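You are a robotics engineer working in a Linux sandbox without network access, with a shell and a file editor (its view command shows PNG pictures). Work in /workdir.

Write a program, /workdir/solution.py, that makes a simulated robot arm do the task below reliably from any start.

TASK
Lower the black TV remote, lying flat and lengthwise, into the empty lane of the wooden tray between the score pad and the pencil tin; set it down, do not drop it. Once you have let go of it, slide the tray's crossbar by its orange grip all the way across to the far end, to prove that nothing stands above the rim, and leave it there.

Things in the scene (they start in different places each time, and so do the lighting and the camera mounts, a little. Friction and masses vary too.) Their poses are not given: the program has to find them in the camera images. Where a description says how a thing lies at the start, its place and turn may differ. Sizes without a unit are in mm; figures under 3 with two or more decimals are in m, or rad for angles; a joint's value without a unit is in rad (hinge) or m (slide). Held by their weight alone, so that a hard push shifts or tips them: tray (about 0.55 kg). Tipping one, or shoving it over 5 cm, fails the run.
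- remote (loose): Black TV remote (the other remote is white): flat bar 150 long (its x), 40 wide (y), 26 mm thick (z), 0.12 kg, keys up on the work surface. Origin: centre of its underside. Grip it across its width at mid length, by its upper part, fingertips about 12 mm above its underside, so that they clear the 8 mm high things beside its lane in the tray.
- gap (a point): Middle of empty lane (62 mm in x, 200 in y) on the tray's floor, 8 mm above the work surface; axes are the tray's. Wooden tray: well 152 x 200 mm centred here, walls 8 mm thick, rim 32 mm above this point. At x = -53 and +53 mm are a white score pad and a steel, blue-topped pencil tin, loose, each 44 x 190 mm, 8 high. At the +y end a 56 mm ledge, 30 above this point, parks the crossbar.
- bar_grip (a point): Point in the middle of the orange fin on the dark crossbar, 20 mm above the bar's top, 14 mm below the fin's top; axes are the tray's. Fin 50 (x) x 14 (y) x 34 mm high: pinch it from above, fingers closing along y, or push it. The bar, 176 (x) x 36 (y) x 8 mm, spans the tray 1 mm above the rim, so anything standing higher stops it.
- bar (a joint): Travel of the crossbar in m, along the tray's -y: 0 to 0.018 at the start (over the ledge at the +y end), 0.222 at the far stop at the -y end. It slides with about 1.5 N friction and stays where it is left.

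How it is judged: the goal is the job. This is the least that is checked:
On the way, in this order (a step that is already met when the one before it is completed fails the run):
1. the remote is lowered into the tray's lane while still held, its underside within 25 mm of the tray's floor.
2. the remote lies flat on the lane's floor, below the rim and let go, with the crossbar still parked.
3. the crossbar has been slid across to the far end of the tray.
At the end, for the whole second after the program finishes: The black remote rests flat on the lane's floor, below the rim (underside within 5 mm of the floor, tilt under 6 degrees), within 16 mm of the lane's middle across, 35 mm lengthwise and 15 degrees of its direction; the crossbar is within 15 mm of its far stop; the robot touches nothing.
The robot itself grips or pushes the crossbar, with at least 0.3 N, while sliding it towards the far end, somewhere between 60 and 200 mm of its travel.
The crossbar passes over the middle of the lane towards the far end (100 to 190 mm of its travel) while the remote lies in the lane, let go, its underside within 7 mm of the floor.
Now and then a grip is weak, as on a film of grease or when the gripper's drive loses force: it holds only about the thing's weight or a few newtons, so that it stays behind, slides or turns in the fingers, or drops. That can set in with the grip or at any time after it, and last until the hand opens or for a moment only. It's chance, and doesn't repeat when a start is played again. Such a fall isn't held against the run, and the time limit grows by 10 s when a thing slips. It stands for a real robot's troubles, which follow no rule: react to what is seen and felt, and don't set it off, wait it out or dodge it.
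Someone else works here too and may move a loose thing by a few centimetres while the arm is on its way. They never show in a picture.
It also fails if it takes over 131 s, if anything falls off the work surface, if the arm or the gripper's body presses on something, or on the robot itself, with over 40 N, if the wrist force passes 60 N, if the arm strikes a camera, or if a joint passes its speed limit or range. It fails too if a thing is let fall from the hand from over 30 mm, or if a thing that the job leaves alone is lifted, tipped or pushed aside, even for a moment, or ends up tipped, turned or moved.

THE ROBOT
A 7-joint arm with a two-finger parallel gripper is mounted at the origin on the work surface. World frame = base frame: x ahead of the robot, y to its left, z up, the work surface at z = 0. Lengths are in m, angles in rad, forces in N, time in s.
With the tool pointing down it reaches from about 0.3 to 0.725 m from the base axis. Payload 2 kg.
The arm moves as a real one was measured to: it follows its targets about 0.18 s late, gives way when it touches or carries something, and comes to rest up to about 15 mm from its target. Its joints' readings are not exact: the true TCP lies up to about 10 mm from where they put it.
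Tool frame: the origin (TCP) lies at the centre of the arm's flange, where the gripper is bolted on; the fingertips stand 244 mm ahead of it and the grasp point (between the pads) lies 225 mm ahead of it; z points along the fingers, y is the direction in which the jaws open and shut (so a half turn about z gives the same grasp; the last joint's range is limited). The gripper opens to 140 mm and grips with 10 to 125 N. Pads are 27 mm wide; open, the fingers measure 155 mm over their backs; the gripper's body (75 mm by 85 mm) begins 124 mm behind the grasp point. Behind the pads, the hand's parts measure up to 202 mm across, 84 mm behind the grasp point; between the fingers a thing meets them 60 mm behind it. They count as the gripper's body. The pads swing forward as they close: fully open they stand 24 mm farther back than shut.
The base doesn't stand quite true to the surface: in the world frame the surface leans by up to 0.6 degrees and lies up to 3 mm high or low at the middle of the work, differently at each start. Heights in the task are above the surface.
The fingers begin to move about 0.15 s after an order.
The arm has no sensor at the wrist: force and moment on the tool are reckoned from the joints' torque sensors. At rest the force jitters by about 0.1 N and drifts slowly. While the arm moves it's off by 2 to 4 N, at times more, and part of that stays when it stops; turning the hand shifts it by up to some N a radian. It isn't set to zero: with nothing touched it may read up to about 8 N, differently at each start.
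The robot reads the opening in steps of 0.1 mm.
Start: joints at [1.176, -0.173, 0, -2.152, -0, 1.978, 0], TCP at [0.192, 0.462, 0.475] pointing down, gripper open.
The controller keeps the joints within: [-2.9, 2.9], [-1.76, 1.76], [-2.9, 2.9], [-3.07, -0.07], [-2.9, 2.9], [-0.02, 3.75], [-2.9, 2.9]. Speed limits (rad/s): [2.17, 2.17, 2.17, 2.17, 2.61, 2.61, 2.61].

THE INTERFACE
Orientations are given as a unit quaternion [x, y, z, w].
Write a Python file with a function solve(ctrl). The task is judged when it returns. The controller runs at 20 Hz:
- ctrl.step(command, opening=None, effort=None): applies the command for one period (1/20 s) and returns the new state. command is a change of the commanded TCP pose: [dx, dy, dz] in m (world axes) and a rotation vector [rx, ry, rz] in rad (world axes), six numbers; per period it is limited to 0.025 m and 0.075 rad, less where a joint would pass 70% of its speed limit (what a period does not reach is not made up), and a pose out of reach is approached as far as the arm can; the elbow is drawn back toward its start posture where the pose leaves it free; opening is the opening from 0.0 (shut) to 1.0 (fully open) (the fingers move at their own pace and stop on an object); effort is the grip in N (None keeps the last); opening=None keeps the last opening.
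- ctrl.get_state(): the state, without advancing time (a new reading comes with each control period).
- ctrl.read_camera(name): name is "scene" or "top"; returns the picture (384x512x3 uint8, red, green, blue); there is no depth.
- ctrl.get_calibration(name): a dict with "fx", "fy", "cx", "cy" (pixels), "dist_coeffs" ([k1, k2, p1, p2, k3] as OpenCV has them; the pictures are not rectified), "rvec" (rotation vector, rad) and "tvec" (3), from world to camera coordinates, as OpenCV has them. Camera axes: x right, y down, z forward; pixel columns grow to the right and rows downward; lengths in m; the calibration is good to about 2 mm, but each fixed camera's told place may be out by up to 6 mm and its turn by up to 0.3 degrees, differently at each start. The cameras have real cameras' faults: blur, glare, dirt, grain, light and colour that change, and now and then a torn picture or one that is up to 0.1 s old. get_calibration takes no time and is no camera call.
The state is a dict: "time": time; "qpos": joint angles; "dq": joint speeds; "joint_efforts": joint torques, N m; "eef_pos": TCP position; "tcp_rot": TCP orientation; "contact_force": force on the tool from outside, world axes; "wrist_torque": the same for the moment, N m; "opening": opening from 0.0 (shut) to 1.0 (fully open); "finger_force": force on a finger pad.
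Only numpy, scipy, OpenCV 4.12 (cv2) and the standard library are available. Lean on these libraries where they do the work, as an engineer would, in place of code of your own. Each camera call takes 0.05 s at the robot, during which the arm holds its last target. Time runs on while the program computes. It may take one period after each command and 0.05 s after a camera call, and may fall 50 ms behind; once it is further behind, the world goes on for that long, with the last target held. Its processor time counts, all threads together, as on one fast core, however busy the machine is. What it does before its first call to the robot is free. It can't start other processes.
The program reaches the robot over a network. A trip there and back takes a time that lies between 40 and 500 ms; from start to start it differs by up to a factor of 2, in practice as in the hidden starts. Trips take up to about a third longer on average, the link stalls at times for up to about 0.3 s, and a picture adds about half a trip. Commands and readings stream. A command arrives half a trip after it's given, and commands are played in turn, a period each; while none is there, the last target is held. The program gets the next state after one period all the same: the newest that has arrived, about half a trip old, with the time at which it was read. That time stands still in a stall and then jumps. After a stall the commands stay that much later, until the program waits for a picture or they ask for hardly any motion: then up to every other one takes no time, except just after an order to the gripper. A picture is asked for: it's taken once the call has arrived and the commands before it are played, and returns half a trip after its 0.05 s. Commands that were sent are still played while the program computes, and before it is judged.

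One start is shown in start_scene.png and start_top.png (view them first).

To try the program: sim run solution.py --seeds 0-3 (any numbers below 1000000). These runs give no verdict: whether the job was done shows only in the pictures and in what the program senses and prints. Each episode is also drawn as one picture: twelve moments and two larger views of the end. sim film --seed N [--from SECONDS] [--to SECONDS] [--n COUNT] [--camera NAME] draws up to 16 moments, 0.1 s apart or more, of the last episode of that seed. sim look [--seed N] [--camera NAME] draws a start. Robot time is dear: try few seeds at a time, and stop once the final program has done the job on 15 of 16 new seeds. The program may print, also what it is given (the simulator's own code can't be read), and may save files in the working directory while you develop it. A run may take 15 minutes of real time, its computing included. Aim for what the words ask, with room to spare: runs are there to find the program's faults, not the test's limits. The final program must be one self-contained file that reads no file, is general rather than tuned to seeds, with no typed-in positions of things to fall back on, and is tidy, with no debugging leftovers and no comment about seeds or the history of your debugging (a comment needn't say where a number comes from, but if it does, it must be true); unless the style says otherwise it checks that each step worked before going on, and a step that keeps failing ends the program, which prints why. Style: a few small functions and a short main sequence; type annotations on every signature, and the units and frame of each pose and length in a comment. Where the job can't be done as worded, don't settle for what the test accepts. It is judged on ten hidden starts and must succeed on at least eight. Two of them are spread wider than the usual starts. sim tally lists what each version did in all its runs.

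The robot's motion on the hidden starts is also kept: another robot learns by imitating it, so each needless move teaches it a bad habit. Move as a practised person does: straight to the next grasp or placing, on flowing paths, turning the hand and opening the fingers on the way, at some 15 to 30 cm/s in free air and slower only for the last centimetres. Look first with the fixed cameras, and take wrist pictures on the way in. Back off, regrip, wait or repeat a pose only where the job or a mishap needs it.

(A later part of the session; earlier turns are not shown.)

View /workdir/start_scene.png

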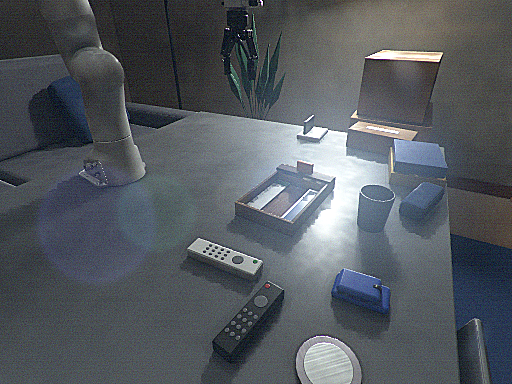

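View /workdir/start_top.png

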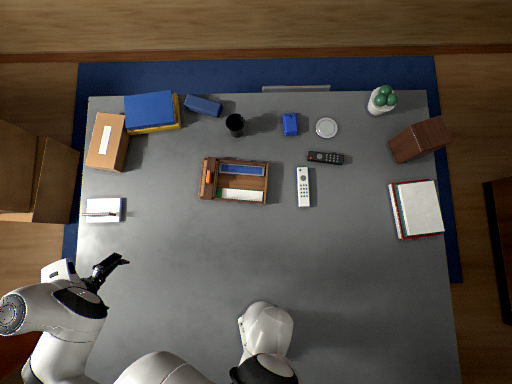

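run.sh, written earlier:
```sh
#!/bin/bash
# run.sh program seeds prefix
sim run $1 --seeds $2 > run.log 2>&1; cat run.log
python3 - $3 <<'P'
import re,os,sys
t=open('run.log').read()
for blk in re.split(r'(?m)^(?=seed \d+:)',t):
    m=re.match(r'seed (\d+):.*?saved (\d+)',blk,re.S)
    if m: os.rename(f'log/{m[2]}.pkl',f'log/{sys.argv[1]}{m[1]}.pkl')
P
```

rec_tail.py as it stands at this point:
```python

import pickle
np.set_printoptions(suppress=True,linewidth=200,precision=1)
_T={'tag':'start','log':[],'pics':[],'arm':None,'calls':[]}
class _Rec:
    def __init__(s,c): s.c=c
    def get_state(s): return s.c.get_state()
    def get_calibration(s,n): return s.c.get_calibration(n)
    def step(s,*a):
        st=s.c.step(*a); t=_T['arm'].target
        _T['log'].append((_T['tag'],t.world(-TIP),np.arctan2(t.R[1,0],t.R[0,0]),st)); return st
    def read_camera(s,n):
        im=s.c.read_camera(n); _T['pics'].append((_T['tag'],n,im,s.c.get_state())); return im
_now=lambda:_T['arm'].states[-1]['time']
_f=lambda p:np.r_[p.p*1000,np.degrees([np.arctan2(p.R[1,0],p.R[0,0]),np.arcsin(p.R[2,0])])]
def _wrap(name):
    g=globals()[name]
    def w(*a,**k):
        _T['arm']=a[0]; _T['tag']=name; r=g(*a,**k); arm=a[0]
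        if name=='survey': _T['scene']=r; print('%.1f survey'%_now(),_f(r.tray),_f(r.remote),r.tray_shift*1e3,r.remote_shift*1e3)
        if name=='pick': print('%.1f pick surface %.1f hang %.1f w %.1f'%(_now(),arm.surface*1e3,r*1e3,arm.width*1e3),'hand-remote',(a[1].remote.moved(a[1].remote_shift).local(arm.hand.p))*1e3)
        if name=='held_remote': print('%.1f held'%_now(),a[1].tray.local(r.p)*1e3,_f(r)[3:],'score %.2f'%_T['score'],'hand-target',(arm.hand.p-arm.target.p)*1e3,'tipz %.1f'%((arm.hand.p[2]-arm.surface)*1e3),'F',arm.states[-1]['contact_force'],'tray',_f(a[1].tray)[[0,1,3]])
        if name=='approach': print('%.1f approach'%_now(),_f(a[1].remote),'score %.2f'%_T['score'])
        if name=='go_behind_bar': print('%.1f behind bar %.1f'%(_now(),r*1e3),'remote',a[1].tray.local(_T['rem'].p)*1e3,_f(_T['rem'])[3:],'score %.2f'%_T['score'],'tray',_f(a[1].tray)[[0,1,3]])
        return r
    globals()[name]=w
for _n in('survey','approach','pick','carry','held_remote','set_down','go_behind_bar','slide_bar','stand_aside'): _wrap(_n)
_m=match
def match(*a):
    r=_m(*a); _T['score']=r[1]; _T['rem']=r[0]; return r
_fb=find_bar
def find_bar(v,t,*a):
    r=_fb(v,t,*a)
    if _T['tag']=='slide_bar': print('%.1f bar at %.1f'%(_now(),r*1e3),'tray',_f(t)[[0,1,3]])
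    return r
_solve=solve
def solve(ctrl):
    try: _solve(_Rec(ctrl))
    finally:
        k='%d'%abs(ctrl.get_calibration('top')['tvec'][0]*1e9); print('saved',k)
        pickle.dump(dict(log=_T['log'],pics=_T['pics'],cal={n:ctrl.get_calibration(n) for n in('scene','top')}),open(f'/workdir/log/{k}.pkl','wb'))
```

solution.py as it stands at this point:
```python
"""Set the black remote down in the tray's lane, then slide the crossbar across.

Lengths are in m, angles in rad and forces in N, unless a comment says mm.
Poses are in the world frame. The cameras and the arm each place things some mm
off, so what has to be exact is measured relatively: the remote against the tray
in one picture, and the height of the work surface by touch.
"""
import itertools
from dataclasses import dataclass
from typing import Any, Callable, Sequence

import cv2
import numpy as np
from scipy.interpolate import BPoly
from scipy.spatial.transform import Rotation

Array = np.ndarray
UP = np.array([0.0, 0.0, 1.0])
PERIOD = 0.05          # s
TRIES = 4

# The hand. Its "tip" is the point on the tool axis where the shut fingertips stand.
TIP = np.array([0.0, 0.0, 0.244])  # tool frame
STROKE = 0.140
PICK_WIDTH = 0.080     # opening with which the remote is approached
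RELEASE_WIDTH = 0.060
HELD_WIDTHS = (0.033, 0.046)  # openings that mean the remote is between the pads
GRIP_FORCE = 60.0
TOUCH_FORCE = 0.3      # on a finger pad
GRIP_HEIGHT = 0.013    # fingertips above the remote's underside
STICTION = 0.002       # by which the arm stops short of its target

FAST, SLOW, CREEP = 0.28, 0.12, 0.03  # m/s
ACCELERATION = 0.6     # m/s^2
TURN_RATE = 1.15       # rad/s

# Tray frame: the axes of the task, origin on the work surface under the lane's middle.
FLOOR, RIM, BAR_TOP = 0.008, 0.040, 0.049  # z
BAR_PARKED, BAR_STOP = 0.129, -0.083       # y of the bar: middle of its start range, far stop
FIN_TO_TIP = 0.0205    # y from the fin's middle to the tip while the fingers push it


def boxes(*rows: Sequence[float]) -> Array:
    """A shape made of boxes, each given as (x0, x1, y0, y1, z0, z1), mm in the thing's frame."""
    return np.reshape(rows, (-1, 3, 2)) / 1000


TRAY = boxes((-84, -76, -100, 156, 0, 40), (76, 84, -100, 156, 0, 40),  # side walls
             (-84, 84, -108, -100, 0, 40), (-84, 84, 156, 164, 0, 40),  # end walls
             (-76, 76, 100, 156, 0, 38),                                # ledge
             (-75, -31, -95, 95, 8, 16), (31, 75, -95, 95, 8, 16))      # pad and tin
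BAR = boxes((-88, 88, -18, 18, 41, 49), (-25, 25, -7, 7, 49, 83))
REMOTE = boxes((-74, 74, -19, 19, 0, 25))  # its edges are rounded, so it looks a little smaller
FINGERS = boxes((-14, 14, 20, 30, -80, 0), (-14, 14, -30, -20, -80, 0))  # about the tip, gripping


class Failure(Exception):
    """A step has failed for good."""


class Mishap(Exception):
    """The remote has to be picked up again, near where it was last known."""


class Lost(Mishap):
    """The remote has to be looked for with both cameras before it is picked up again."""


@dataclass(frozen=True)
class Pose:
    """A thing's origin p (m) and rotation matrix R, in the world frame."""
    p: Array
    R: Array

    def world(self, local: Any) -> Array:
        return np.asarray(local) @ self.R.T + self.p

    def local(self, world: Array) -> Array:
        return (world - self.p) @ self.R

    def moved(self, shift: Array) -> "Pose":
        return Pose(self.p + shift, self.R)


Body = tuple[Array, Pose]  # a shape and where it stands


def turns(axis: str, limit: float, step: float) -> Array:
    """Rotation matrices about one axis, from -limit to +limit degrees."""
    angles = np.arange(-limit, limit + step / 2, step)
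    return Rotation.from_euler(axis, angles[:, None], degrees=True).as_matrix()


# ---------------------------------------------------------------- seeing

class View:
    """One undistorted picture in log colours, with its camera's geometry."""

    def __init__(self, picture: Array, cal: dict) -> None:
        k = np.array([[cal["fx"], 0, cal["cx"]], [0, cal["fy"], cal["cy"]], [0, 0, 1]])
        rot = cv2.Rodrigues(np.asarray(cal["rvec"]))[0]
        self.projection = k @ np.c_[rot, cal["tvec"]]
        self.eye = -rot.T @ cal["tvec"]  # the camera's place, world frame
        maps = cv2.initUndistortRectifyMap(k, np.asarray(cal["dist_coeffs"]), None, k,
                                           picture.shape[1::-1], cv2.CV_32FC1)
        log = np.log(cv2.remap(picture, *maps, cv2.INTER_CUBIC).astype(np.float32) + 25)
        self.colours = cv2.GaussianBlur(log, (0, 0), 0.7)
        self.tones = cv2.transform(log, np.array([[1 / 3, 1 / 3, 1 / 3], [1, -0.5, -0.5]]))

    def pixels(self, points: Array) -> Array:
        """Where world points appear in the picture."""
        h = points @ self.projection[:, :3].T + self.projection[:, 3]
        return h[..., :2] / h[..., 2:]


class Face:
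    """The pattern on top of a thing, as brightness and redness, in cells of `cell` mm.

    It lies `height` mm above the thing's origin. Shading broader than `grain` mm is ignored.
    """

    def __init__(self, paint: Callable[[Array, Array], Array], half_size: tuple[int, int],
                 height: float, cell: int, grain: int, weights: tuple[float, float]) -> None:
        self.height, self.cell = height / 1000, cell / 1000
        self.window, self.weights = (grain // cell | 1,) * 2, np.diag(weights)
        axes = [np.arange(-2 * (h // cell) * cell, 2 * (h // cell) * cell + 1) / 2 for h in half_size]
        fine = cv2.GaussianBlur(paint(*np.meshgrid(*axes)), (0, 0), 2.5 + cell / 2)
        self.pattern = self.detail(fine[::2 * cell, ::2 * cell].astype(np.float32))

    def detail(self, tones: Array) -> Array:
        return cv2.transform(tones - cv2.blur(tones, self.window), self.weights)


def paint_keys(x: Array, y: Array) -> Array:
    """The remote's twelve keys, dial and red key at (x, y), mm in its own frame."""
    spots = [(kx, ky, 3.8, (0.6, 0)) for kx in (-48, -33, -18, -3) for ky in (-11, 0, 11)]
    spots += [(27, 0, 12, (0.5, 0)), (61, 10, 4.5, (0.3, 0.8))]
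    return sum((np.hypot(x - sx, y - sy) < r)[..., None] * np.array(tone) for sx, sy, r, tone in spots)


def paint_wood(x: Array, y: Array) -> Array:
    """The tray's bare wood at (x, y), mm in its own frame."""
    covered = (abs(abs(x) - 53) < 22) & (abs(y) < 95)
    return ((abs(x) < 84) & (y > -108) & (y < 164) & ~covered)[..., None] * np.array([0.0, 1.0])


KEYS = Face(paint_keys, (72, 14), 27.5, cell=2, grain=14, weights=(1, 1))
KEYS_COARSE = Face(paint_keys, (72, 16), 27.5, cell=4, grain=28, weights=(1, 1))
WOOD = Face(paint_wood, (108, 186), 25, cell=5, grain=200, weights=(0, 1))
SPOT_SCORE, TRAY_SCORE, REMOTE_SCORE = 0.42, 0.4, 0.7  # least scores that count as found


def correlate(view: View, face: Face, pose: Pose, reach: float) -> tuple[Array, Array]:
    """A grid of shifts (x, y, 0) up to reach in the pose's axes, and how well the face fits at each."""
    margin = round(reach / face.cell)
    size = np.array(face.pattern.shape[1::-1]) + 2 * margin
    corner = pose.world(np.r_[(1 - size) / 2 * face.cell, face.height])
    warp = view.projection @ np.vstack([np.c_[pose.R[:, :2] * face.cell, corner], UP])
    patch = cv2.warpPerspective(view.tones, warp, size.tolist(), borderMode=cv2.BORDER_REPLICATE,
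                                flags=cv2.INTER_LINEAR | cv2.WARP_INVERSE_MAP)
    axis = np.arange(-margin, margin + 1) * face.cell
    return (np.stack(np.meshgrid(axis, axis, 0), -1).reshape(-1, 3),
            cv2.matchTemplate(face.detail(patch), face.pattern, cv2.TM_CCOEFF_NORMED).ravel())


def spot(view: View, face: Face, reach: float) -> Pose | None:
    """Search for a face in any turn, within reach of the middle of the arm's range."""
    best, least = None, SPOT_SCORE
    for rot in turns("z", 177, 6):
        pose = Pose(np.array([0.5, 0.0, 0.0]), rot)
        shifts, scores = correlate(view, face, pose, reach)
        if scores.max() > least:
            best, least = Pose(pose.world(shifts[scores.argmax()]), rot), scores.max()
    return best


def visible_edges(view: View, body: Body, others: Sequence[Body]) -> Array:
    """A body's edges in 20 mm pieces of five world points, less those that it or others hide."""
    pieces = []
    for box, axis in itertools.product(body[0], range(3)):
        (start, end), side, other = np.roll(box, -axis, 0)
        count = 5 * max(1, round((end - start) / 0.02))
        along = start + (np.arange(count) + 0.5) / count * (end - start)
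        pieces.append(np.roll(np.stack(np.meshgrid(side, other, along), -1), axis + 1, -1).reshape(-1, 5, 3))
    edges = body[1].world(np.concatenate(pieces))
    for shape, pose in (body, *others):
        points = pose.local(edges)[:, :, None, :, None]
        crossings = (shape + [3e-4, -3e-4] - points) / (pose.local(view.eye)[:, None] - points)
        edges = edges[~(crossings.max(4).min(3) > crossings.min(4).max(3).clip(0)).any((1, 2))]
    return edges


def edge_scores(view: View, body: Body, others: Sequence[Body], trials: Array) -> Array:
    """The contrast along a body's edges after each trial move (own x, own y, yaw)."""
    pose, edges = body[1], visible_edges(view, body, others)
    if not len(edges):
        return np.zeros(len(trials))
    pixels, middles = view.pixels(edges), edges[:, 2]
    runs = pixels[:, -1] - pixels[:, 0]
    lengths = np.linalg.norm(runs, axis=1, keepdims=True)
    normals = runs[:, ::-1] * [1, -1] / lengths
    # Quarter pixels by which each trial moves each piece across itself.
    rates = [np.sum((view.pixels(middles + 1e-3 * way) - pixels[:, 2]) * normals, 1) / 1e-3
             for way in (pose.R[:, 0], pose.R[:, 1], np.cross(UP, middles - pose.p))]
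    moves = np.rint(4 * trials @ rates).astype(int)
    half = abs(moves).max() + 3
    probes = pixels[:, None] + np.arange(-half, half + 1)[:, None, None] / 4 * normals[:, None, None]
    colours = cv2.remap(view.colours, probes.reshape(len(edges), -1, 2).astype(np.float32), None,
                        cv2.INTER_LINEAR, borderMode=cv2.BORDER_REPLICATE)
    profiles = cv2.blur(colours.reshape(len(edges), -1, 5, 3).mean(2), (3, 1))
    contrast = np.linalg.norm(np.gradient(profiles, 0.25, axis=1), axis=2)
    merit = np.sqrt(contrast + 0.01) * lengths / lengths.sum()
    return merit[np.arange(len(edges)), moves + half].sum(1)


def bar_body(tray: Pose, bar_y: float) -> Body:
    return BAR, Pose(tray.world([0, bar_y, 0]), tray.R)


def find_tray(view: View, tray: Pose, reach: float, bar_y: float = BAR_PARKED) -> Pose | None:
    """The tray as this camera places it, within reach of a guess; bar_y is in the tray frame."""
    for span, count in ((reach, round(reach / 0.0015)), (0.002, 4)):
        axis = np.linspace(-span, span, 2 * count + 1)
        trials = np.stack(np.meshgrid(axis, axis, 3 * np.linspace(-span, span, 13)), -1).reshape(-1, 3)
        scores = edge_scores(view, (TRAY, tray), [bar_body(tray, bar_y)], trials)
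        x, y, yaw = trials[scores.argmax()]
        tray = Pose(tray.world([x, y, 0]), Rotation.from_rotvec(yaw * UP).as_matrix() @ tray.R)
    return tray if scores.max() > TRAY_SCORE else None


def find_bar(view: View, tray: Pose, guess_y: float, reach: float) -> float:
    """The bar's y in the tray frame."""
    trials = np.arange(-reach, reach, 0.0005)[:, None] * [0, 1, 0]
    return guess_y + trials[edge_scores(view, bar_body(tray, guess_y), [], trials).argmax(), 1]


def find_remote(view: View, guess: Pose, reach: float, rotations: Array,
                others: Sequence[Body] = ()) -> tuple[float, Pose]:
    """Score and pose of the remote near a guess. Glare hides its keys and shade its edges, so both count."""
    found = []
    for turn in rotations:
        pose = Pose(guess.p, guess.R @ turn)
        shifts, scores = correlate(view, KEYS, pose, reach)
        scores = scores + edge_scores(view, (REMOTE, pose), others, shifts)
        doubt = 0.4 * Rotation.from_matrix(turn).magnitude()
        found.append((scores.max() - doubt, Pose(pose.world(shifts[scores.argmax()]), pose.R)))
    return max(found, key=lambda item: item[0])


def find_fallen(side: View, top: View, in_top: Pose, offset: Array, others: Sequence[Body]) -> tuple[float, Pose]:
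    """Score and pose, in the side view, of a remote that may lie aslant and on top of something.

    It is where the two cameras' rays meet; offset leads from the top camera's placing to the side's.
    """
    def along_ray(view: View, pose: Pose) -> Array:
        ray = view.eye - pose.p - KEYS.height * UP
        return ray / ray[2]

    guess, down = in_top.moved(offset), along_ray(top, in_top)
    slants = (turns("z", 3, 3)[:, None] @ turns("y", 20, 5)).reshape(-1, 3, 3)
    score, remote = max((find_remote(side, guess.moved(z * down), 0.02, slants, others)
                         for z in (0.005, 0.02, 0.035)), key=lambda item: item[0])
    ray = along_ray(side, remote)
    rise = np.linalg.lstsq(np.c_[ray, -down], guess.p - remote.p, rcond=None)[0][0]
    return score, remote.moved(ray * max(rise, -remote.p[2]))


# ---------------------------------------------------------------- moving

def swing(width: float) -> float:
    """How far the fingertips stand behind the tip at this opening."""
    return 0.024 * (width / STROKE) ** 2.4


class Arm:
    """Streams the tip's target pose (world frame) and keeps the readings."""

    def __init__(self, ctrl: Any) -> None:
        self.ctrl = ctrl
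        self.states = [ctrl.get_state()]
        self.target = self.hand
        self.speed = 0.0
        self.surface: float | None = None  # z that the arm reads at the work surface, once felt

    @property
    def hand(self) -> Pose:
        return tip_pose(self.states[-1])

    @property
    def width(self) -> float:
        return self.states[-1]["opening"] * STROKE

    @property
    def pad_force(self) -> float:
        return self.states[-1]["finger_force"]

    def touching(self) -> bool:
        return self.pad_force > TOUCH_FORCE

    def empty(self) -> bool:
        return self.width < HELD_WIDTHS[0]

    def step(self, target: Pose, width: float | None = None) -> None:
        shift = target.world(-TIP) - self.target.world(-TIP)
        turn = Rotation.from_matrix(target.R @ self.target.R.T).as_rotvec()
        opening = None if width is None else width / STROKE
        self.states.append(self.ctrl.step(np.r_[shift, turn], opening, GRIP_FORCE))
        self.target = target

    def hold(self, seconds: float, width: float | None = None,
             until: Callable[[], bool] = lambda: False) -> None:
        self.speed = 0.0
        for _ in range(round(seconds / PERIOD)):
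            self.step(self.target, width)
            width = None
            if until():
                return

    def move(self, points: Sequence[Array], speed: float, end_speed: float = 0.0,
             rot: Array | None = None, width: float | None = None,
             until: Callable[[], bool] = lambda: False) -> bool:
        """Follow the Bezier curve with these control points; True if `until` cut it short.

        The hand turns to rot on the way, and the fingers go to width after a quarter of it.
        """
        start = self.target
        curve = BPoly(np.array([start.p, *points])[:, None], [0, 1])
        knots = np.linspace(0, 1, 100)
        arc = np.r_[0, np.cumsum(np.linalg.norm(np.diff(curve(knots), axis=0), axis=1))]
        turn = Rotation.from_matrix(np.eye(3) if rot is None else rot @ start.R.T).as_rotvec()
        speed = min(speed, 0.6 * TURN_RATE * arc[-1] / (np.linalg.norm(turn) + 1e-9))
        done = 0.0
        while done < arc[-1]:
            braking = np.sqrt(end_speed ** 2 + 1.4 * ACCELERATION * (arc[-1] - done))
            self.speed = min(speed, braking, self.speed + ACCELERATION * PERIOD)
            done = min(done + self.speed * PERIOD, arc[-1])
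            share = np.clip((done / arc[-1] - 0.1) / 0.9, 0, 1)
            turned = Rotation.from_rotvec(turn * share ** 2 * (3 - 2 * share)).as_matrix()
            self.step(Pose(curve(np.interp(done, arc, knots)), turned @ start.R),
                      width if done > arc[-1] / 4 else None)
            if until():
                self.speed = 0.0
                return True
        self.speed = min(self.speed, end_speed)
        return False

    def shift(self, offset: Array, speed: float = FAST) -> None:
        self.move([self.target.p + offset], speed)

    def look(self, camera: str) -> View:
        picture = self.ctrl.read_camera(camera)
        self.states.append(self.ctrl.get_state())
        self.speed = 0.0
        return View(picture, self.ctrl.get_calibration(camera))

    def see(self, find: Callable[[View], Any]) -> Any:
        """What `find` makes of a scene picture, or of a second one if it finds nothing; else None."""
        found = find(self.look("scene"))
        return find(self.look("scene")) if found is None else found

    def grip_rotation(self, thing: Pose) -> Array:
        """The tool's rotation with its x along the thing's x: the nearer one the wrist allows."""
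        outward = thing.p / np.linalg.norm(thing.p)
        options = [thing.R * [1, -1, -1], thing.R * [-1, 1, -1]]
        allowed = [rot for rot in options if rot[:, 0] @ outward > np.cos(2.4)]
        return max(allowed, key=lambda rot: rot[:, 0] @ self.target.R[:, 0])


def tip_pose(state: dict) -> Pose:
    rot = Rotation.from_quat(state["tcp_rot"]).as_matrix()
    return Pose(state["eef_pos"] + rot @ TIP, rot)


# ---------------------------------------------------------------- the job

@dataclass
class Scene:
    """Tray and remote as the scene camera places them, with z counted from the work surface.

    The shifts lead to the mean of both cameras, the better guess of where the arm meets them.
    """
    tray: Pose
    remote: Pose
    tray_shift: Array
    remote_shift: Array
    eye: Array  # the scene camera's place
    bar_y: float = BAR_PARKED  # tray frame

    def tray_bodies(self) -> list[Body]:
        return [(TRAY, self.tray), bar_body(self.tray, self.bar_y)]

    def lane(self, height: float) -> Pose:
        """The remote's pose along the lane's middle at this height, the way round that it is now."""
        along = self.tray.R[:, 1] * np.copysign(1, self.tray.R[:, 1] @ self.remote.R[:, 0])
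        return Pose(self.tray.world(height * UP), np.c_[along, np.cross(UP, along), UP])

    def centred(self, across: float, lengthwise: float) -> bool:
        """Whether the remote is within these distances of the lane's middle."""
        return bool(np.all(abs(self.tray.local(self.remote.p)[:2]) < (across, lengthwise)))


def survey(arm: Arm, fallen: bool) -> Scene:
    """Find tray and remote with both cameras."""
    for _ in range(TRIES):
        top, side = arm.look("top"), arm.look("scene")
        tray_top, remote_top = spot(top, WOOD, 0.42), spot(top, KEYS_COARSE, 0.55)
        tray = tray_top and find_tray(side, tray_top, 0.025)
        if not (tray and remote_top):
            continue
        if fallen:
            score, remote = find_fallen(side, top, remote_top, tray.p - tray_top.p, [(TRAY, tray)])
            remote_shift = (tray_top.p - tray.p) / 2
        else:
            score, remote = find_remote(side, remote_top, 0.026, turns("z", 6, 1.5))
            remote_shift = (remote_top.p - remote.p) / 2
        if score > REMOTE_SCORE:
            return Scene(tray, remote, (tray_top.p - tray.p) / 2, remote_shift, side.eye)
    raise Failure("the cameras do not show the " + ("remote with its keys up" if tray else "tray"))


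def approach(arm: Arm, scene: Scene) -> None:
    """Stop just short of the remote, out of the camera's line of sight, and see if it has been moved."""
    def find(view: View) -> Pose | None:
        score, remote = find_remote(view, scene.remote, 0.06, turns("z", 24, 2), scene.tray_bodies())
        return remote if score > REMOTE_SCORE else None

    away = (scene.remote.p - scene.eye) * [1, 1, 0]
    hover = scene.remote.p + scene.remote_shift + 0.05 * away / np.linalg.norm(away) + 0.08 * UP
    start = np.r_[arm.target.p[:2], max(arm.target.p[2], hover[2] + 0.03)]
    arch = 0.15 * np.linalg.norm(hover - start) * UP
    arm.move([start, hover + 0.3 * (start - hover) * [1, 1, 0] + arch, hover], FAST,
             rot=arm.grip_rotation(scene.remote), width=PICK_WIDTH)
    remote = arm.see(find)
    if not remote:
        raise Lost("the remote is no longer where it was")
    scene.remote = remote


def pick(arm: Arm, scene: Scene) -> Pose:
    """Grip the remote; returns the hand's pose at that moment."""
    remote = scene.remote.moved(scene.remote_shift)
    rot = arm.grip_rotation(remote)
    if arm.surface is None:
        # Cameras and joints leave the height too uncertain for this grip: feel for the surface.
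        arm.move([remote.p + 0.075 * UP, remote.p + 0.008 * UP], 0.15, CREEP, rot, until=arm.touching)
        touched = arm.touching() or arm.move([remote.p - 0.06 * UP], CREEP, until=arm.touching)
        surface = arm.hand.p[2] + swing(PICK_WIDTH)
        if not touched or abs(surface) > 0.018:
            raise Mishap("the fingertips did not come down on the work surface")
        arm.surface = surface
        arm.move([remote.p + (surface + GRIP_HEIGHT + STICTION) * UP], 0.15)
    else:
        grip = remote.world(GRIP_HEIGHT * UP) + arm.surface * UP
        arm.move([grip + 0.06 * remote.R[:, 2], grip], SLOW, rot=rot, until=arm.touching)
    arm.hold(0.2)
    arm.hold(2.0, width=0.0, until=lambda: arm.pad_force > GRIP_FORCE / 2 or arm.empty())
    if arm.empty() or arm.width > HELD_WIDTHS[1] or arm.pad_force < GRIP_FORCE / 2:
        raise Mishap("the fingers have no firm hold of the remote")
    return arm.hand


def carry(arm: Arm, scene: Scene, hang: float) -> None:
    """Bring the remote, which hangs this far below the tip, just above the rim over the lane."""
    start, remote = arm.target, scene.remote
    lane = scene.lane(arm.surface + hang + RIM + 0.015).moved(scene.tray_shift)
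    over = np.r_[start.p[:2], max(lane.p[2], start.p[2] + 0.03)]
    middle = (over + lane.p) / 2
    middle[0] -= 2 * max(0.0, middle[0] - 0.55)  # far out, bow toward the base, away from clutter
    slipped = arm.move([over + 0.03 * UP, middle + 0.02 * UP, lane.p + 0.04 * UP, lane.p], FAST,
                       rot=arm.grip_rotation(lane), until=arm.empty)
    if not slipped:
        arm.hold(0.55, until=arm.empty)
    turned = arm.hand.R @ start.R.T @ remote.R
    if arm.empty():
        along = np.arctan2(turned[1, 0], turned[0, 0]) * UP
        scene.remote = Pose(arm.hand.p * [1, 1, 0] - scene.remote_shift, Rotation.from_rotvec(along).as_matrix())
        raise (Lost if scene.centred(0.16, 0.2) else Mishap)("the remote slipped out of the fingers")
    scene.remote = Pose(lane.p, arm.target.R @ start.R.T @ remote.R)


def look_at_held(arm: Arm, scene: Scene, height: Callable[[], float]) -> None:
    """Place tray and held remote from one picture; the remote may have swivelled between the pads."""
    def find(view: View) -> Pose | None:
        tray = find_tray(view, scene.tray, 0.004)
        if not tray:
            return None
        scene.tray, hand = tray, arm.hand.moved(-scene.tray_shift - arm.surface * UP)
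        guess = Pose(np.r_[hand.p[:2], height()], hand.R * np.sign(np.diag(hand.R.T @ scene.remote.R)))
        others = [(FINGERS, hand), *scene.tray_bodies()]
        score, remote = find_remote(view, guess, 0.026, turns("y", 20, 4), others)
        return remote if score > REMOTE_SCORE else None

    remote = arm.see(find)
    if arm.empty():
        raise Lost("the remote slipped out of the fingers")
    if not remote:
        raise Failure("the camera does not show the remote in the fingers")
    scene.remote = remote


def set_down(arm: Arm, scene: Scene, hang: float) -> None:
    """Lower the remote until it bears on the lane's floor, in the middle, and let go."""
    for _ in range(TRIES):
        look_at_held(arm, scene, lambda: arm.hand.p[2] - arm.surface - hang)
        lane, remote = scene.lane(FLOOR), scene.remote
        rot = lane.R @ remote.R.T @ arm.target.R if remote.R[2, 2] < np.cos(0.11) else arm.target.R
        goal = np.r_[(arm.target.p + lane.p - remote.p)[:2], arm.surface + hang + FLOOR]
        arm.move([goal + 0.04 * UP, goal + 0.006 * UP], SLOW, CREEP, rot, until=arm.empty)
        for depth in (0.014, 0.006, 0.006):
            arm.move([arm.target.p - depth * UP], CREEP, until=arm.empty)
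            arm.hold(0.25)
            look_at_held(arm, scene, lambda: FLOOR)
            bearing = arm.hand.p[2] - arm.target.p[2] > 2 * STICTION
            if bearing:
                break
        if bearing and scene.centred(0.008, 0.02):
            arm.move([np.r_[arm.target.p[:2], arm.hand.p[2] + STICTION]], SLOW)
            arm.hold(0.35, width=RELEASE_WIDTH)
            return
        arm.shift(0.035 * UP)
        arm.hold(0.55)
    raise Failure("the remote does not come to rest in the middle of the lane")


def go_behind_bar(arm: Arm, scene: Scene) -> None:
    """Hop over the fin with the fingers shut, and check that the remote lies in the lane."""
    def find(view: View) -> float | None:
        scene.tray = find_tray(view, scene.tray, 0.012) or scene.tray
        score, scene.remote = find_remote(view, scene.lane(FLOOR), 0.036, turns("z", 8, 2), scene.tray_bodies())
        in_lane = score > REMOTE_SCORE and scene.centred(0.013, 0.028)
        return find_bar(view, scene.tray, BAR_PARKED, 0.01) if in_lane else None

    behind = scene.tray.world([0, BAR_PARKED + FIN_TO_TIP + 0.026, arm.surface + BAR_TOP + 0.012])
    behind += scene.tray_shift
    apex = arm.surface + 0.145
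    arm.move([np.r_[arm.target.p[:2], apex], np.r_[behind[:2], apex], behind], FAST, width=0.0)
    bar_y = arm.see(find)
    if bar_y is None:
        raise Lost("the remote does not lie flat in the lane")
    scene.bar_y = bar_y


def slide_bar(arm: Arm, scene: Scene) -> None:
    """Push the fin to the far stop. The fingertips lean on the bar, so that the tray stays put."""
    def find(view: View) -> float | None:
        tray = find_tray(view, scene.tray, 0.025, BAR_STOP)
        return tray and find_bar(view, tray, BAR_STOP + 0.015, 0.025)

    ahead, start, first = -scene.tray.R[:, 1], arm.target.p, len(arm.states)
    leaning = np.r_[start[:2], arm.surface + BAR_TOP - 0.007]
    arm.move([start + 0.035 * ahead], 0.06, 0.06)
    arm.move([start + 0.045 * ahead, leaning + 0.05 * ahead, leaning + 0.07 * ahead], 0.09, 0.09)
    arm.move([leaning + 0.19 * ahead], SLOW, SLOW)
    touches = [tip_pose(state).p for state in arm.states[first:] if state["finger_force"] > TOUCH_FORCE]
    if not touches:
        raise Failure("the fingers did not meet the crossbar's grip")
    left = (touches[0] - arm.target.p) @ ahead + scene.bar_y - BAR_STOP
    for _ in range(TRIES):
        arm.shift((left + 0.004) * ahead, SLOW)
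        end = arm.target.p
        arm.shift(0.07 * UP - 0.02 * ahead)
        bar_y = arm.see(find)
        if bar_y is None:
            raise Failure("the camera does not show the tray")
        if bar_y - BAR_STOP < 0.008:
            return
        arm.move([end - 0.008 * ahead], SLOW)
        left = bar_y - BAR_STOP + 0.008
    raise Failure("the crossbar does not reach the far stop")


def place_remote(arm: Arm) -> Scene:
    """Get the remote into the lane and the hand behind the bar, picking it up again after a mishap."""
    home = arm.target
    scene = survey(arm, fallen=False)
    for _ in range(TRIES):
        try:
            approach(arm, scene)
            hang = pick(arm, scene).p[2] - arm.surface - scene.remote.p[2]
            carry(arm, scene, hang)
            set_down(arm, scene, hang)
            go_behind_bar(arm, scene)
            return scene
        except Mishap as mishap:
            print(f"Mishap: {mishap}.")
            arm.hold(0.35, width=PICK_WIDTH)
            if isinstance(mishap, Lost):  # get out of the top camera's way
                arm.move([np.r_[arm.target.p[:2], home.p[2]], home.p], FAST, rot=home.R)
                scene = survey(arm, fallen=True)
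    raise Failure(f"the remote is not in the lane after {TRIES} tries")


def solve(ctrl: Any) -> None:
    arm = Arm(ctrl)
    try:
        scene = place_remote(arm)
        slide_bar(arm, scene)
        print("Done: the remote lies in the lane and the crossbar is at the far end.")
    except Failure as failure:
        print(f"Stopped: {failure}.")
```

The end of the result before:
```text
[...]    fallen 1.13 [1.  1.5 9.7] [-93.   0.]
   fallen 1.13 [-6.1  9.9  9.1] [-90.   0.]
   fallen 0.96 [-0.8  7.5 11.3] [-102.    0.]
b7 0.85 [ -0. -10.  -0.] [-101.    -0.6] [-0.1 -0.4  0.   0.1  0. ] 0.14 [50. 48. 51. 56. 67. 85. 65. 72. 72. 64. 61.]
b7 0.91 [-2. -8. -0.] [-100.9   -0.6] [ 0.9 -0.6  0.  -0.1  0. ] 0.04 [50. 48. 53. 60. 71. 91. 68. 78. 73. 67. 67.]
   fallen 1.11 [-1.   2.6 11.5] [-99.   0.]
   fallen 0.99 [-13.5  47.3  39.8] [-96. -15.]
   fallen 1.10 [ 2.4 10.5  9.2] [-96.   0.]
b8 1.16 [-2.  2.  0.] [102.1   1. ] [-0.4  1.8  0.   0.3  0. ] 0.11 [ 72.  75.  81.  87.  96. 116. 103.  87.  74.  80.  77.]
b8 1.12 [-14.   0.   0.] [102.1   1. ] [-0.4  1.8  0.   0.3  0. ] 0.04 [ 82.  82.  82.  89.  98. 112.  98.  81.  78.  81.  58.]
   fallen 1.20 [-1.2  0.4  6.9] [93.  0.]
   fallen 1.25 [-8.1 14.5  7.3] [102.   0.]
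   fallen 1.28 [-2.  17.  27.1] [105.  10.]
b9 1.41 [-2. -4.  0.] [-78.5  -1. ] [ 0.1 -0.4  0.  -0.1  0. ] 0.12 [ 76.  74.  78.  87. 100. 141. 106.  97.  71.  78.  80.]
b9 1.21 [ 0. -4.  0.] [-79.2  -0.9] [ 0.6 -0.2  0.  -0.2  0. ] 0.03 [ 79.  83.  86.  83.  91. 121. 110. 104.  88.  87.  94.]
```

```bash
cd /workdir; python3 - <<'E'
t=open('solution.py').read()
t=t.replace('''        score, remote = find_remote(view, guess, 0.026, turns("y", 20, 4), others)
        return remote if score > REMOTE_SCORE else None
''','''        return find_remote(view, guess, 0.026, turns("y", 20, 4), others)[1]
''').replace('raise Failure("the camera does not show the remote in the fingers")','raise Failure("the camera does not show the tray")')
open('solution.py','w').write(t)
t=open('rec_tail.py').read()
a=t.index("        if name=='pick'");b=t.index("        return r\n    globals")
t=t[:a]+'''        sc=a[1] if len(a)>1 else None
        if name=='pick': print('%.1f pick surface %.1f hang %.1f w %.1f'%(_now(),arm.surface*1e3,(r.p[2]-arm.surface-sc.remote.p[2])*1e3,arm.width*1e3),'hand-remote',(sc.remote.moved(sc.remote_shift).local(arm.hand.p))*1e3)
        if name=='look_at_held': print('%.1f held'%_now(),sc.tray.local(sc.remote.p)*1e3,_f(sc.remote)[3:],'score %.2f'%_T['score'],'hand-target',(arm.hand.p-arm.target.p)*1e3,'tipz %.1f'%((arm.hand.p[2]-arm.surface)*1e3),'rem-hand',(sc.remote.p+sc.tray_shift-arm.hand.p)[:2]*1e3,'tray',_f(sc.tray)[[0,1,3]])
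        if name=='approach': print('%.1f approach'%_now(),_f(sc.remote),'score %.2f'%_T['score'])
        if name=='go_behind_bar': print('%.1f behind bar %.1f'%(_now(),sc.bar_y*1e3),'remote',sc.tray.local(sc.remote.p)*1e3,_f(sc.remote)[3:],'score %.2f'%_T['score'],'tray',_f(sc.tray)[[0,1,3]])
'''+t[b:]
t=t.replace("'held_remote','set_down','go_behind_bar','slide_bar','stand_aside'","'look_at_held','set_down','go_behind_bar','slide_bar'")
t=t.replace('''_m=match
def match(*a):
    r=_m(*a); _T['score']=r[1]; _T['rem']=r[0]; return r''','''_m=find_remote
def find_remote(*a):
    r=_m(*a); _T['score']=r[0]; return r''')
open('rec_tail.py','w').write(t)
E
cat solution.py rec_tail.py > dev.py; ./run.sh dev.py 6-8 c;  ./run.sh dev.py 12 c
```

```text
seed 6: ran (24.42 s, 1.25 s of it while the program computed)
  peaks (forces smoothed over 0.04 s; joint_speed as a share of its limit): {'wrist_N': 19.65, 'joint_speed': 0.29}
  printed:
    1.4 survey [485.4 149.8   0.   -5.1   0. ] [ 625.8  -99.5    0.  -157.5    0. ] [ 1.  -4.5  0. ] [ 0.2 -3.2  0. ]
    6.0 approach [ 625.8  -99.5    0.  -157.5    0. ] score 1.24
    9.8 pick surface 6.3 hang 13.8 w 36.5 hand-remote [-3.3 -0.6 20.1]
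    13.0 held [-12.6  12.   53.4] [-96.9  -0.2] score 0.86 hand-target [ 0.1  3.7 -1.9] tipz 66.9 rem-hand [-11.    9.4] tray [485.9 149.7  -5.4]
    15.4 held [ 0.7 -2.3  8.2] [-96.8  -0.3] score 0.92 hand-target [0.3 3.5 7.2] tipz 20.9 rem-hand [-11.2   7.4] tray [485.4 149.8  -5.2]
    18.3 behind bar 124.0 remote [ 1.9 -4.1  8. ] [-97.3   0. ] score 1.31 tray [485.9 150.2  -5.3]
    22.8 bar at -83.0 tray [485.9 149.7  -5.4]
    Done: the remote lies in the lane and the crossbar is at the far end.
    saved 30989124
seed 7: ran (24.48 s, 1.29 s of it while the program computed)
  peaks (forces smoothed over 0.04 s; joint_speed as a share of its limit): {'wrist_N': 22.97, 'joint_speed': 0.29}
  printed:
    1.4 survey [564.7 139.5   0.  -11.3   0. ] [ 557.6 -141.8    0.  -129.     0. ] [ 1.2 -1.7  0. ] [ 0.1 -1.4  0. ]
    6.2 approach [ 557.6 -141.8    0.  -129.     0. ] score 1.14
    10.2 pick surface 5.2 hang 11.8 w 36.6 hand-remote [-3.5  1.3 17.1]
    13.3 held [-16.8   0.1  52.7] [-101.2   -0.6] score 0.93 hand-target [-7.7  1.2 -2.4] tipz 64.4 rem-hand [-7.8  1.5] tray [565.6 138.9 -11.4]
    15.4 held [-0.3  4.5  8.1] [-101.8   -0.5] score 0.86 hand-target [-6.7  1.7 10.5] tipz 22.3 rem-hand [-9.  6.] tray [564.8 139.3 -11. ]
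    18.4 behind bar 137.5 remote [-0.  2.  8.] [-101.    0.] score 1.13 tray [565.3 139.2 -11. ]
    22.9 bar at -84.0 tray [565.4 137.2 -10.9]
    Done: the remote lies in the lane and the crossbar is at the far end.
    saved 12478203
seed 8: ran (25.22 s, 1.44 s of it while the program computed)
  peaks (forces smoothed over 0.04 s; joint_speed as a share of its limit): {'wrist_N': 18.4, 'joint_speed': 0.38}; upsets: ['remote was moved 16 mm at 5.3 s']
  printed:
    1.2 survey [502.6 120.1   0.   11.7   0. ] [ 524.9 -209.1    0.    91.5    0. ] [-3.7  2.9  0. ] [-3.   0.9  0. ]
    6.0 approach [ 534.6 -196.9    0.    91.5    0. ] score 1.34
    9.5 pick surface 3.9 hang 11.7 w 36.7 hand-remote [ 2.  -3.  15.6]
    12.5 held [-2.8 -1.1 54.5] [102.1   1. ] score 1.15 hand-target [-1.3  2.5 -0.5] tipz 66.2 rem-hand [-1.5 -2.4] tray [502.2 121.9  12. ]
    14.4 held [ 3.4 -1.4  8. ] [102.    0.8] score 1.14 hand-target [1.  2.8 6.9] tipz 18.6 rem-hand [-1.1 -4.3] tray [501.4 120.8  11.7]
    17.0 behind bar 130.0 remote [ 2. -4.  8.] [101.6   0. ] score 1.27 tray [502.3 121.5  11.6]
    21.2 bar at -75.0 tray [505.  118.1  10.8]
    23.7 bar at -84.0 tray [505.  118.1  10.7]
    Done: the remote lies in the lane and the crossbar is at the far end.
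    saved 42507210
seed 6 drawn, picture: /workdir/pics/film_27_6.png
seed 7 drawn, picture: /workdir/pics/film_27_7.png
seed 8 drawn, picture: /workdir/pics/film_27_8.png
3 run
seed 12: ran (27.03 s, 1.56 s of it while the program computed)
  peaks (forces smoothed over 0.04 s; joint_speed as a share of its limit): {'wrist_N': 16.99, 'joint_speed': 0.58}
  printed:
    1.1 survey [427.2 203.4   0.    7.1   0. ] [ 451.  -475.1    0.  -174.     0. ] [-3.4  5.9  0. ] [-1.2  1.9  0. ]
    6.9 approach [ 451.  -475.1    0.  -174.     0. ] score 1.20
    10.6 pick surface 8.9 hang 14.1 w 36.5 hand-remote [-3.9 -0.6 22.9]
    14.8 held [-12.8   8.6  53.1] [97.5  0.5] score 1.11 hand-target [-7.6 -2.8 -2.1] tipz 67.0 rem-hand [-7.3  9.1] tray [426.2 203.    7.4]
    17.1 held [ 1.4 -5.3  8.1] [97.5  0.5] score 1.07 hand-target [-5.8 -1.3  3.5] tipz 17.6 rem-hand [-6.5  3.2] tray [426.7 203.5   7.4]
    18.3 held [ 4.3 -5.7  8.1] [97.5  0.4] score 1.01 hand-target [-4.9 -1.1  9.3] tipz 17.4 rem-hand [-4.5  3.4] tray [426.6 204.    7.5]
    21.1 behind bar 125.5 remote [ 4. -6.  8.] [97.  0.] score 1.28 tray [426.8 202.5   7. ]
    25.3 bar at -78.5 tray [426.3 202.    6.9]
    Done: the remote lies in the lane and the crossbar is at the far end.
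    saved 21671026
seed 12 drawn, picture: /workdir/pics/film_28_12.png
1 run
```

View /workdir/pics/film_28_12.png

```bash
cd /workdir; python3 pl.py c7
```

View /workdir/pics/p.png

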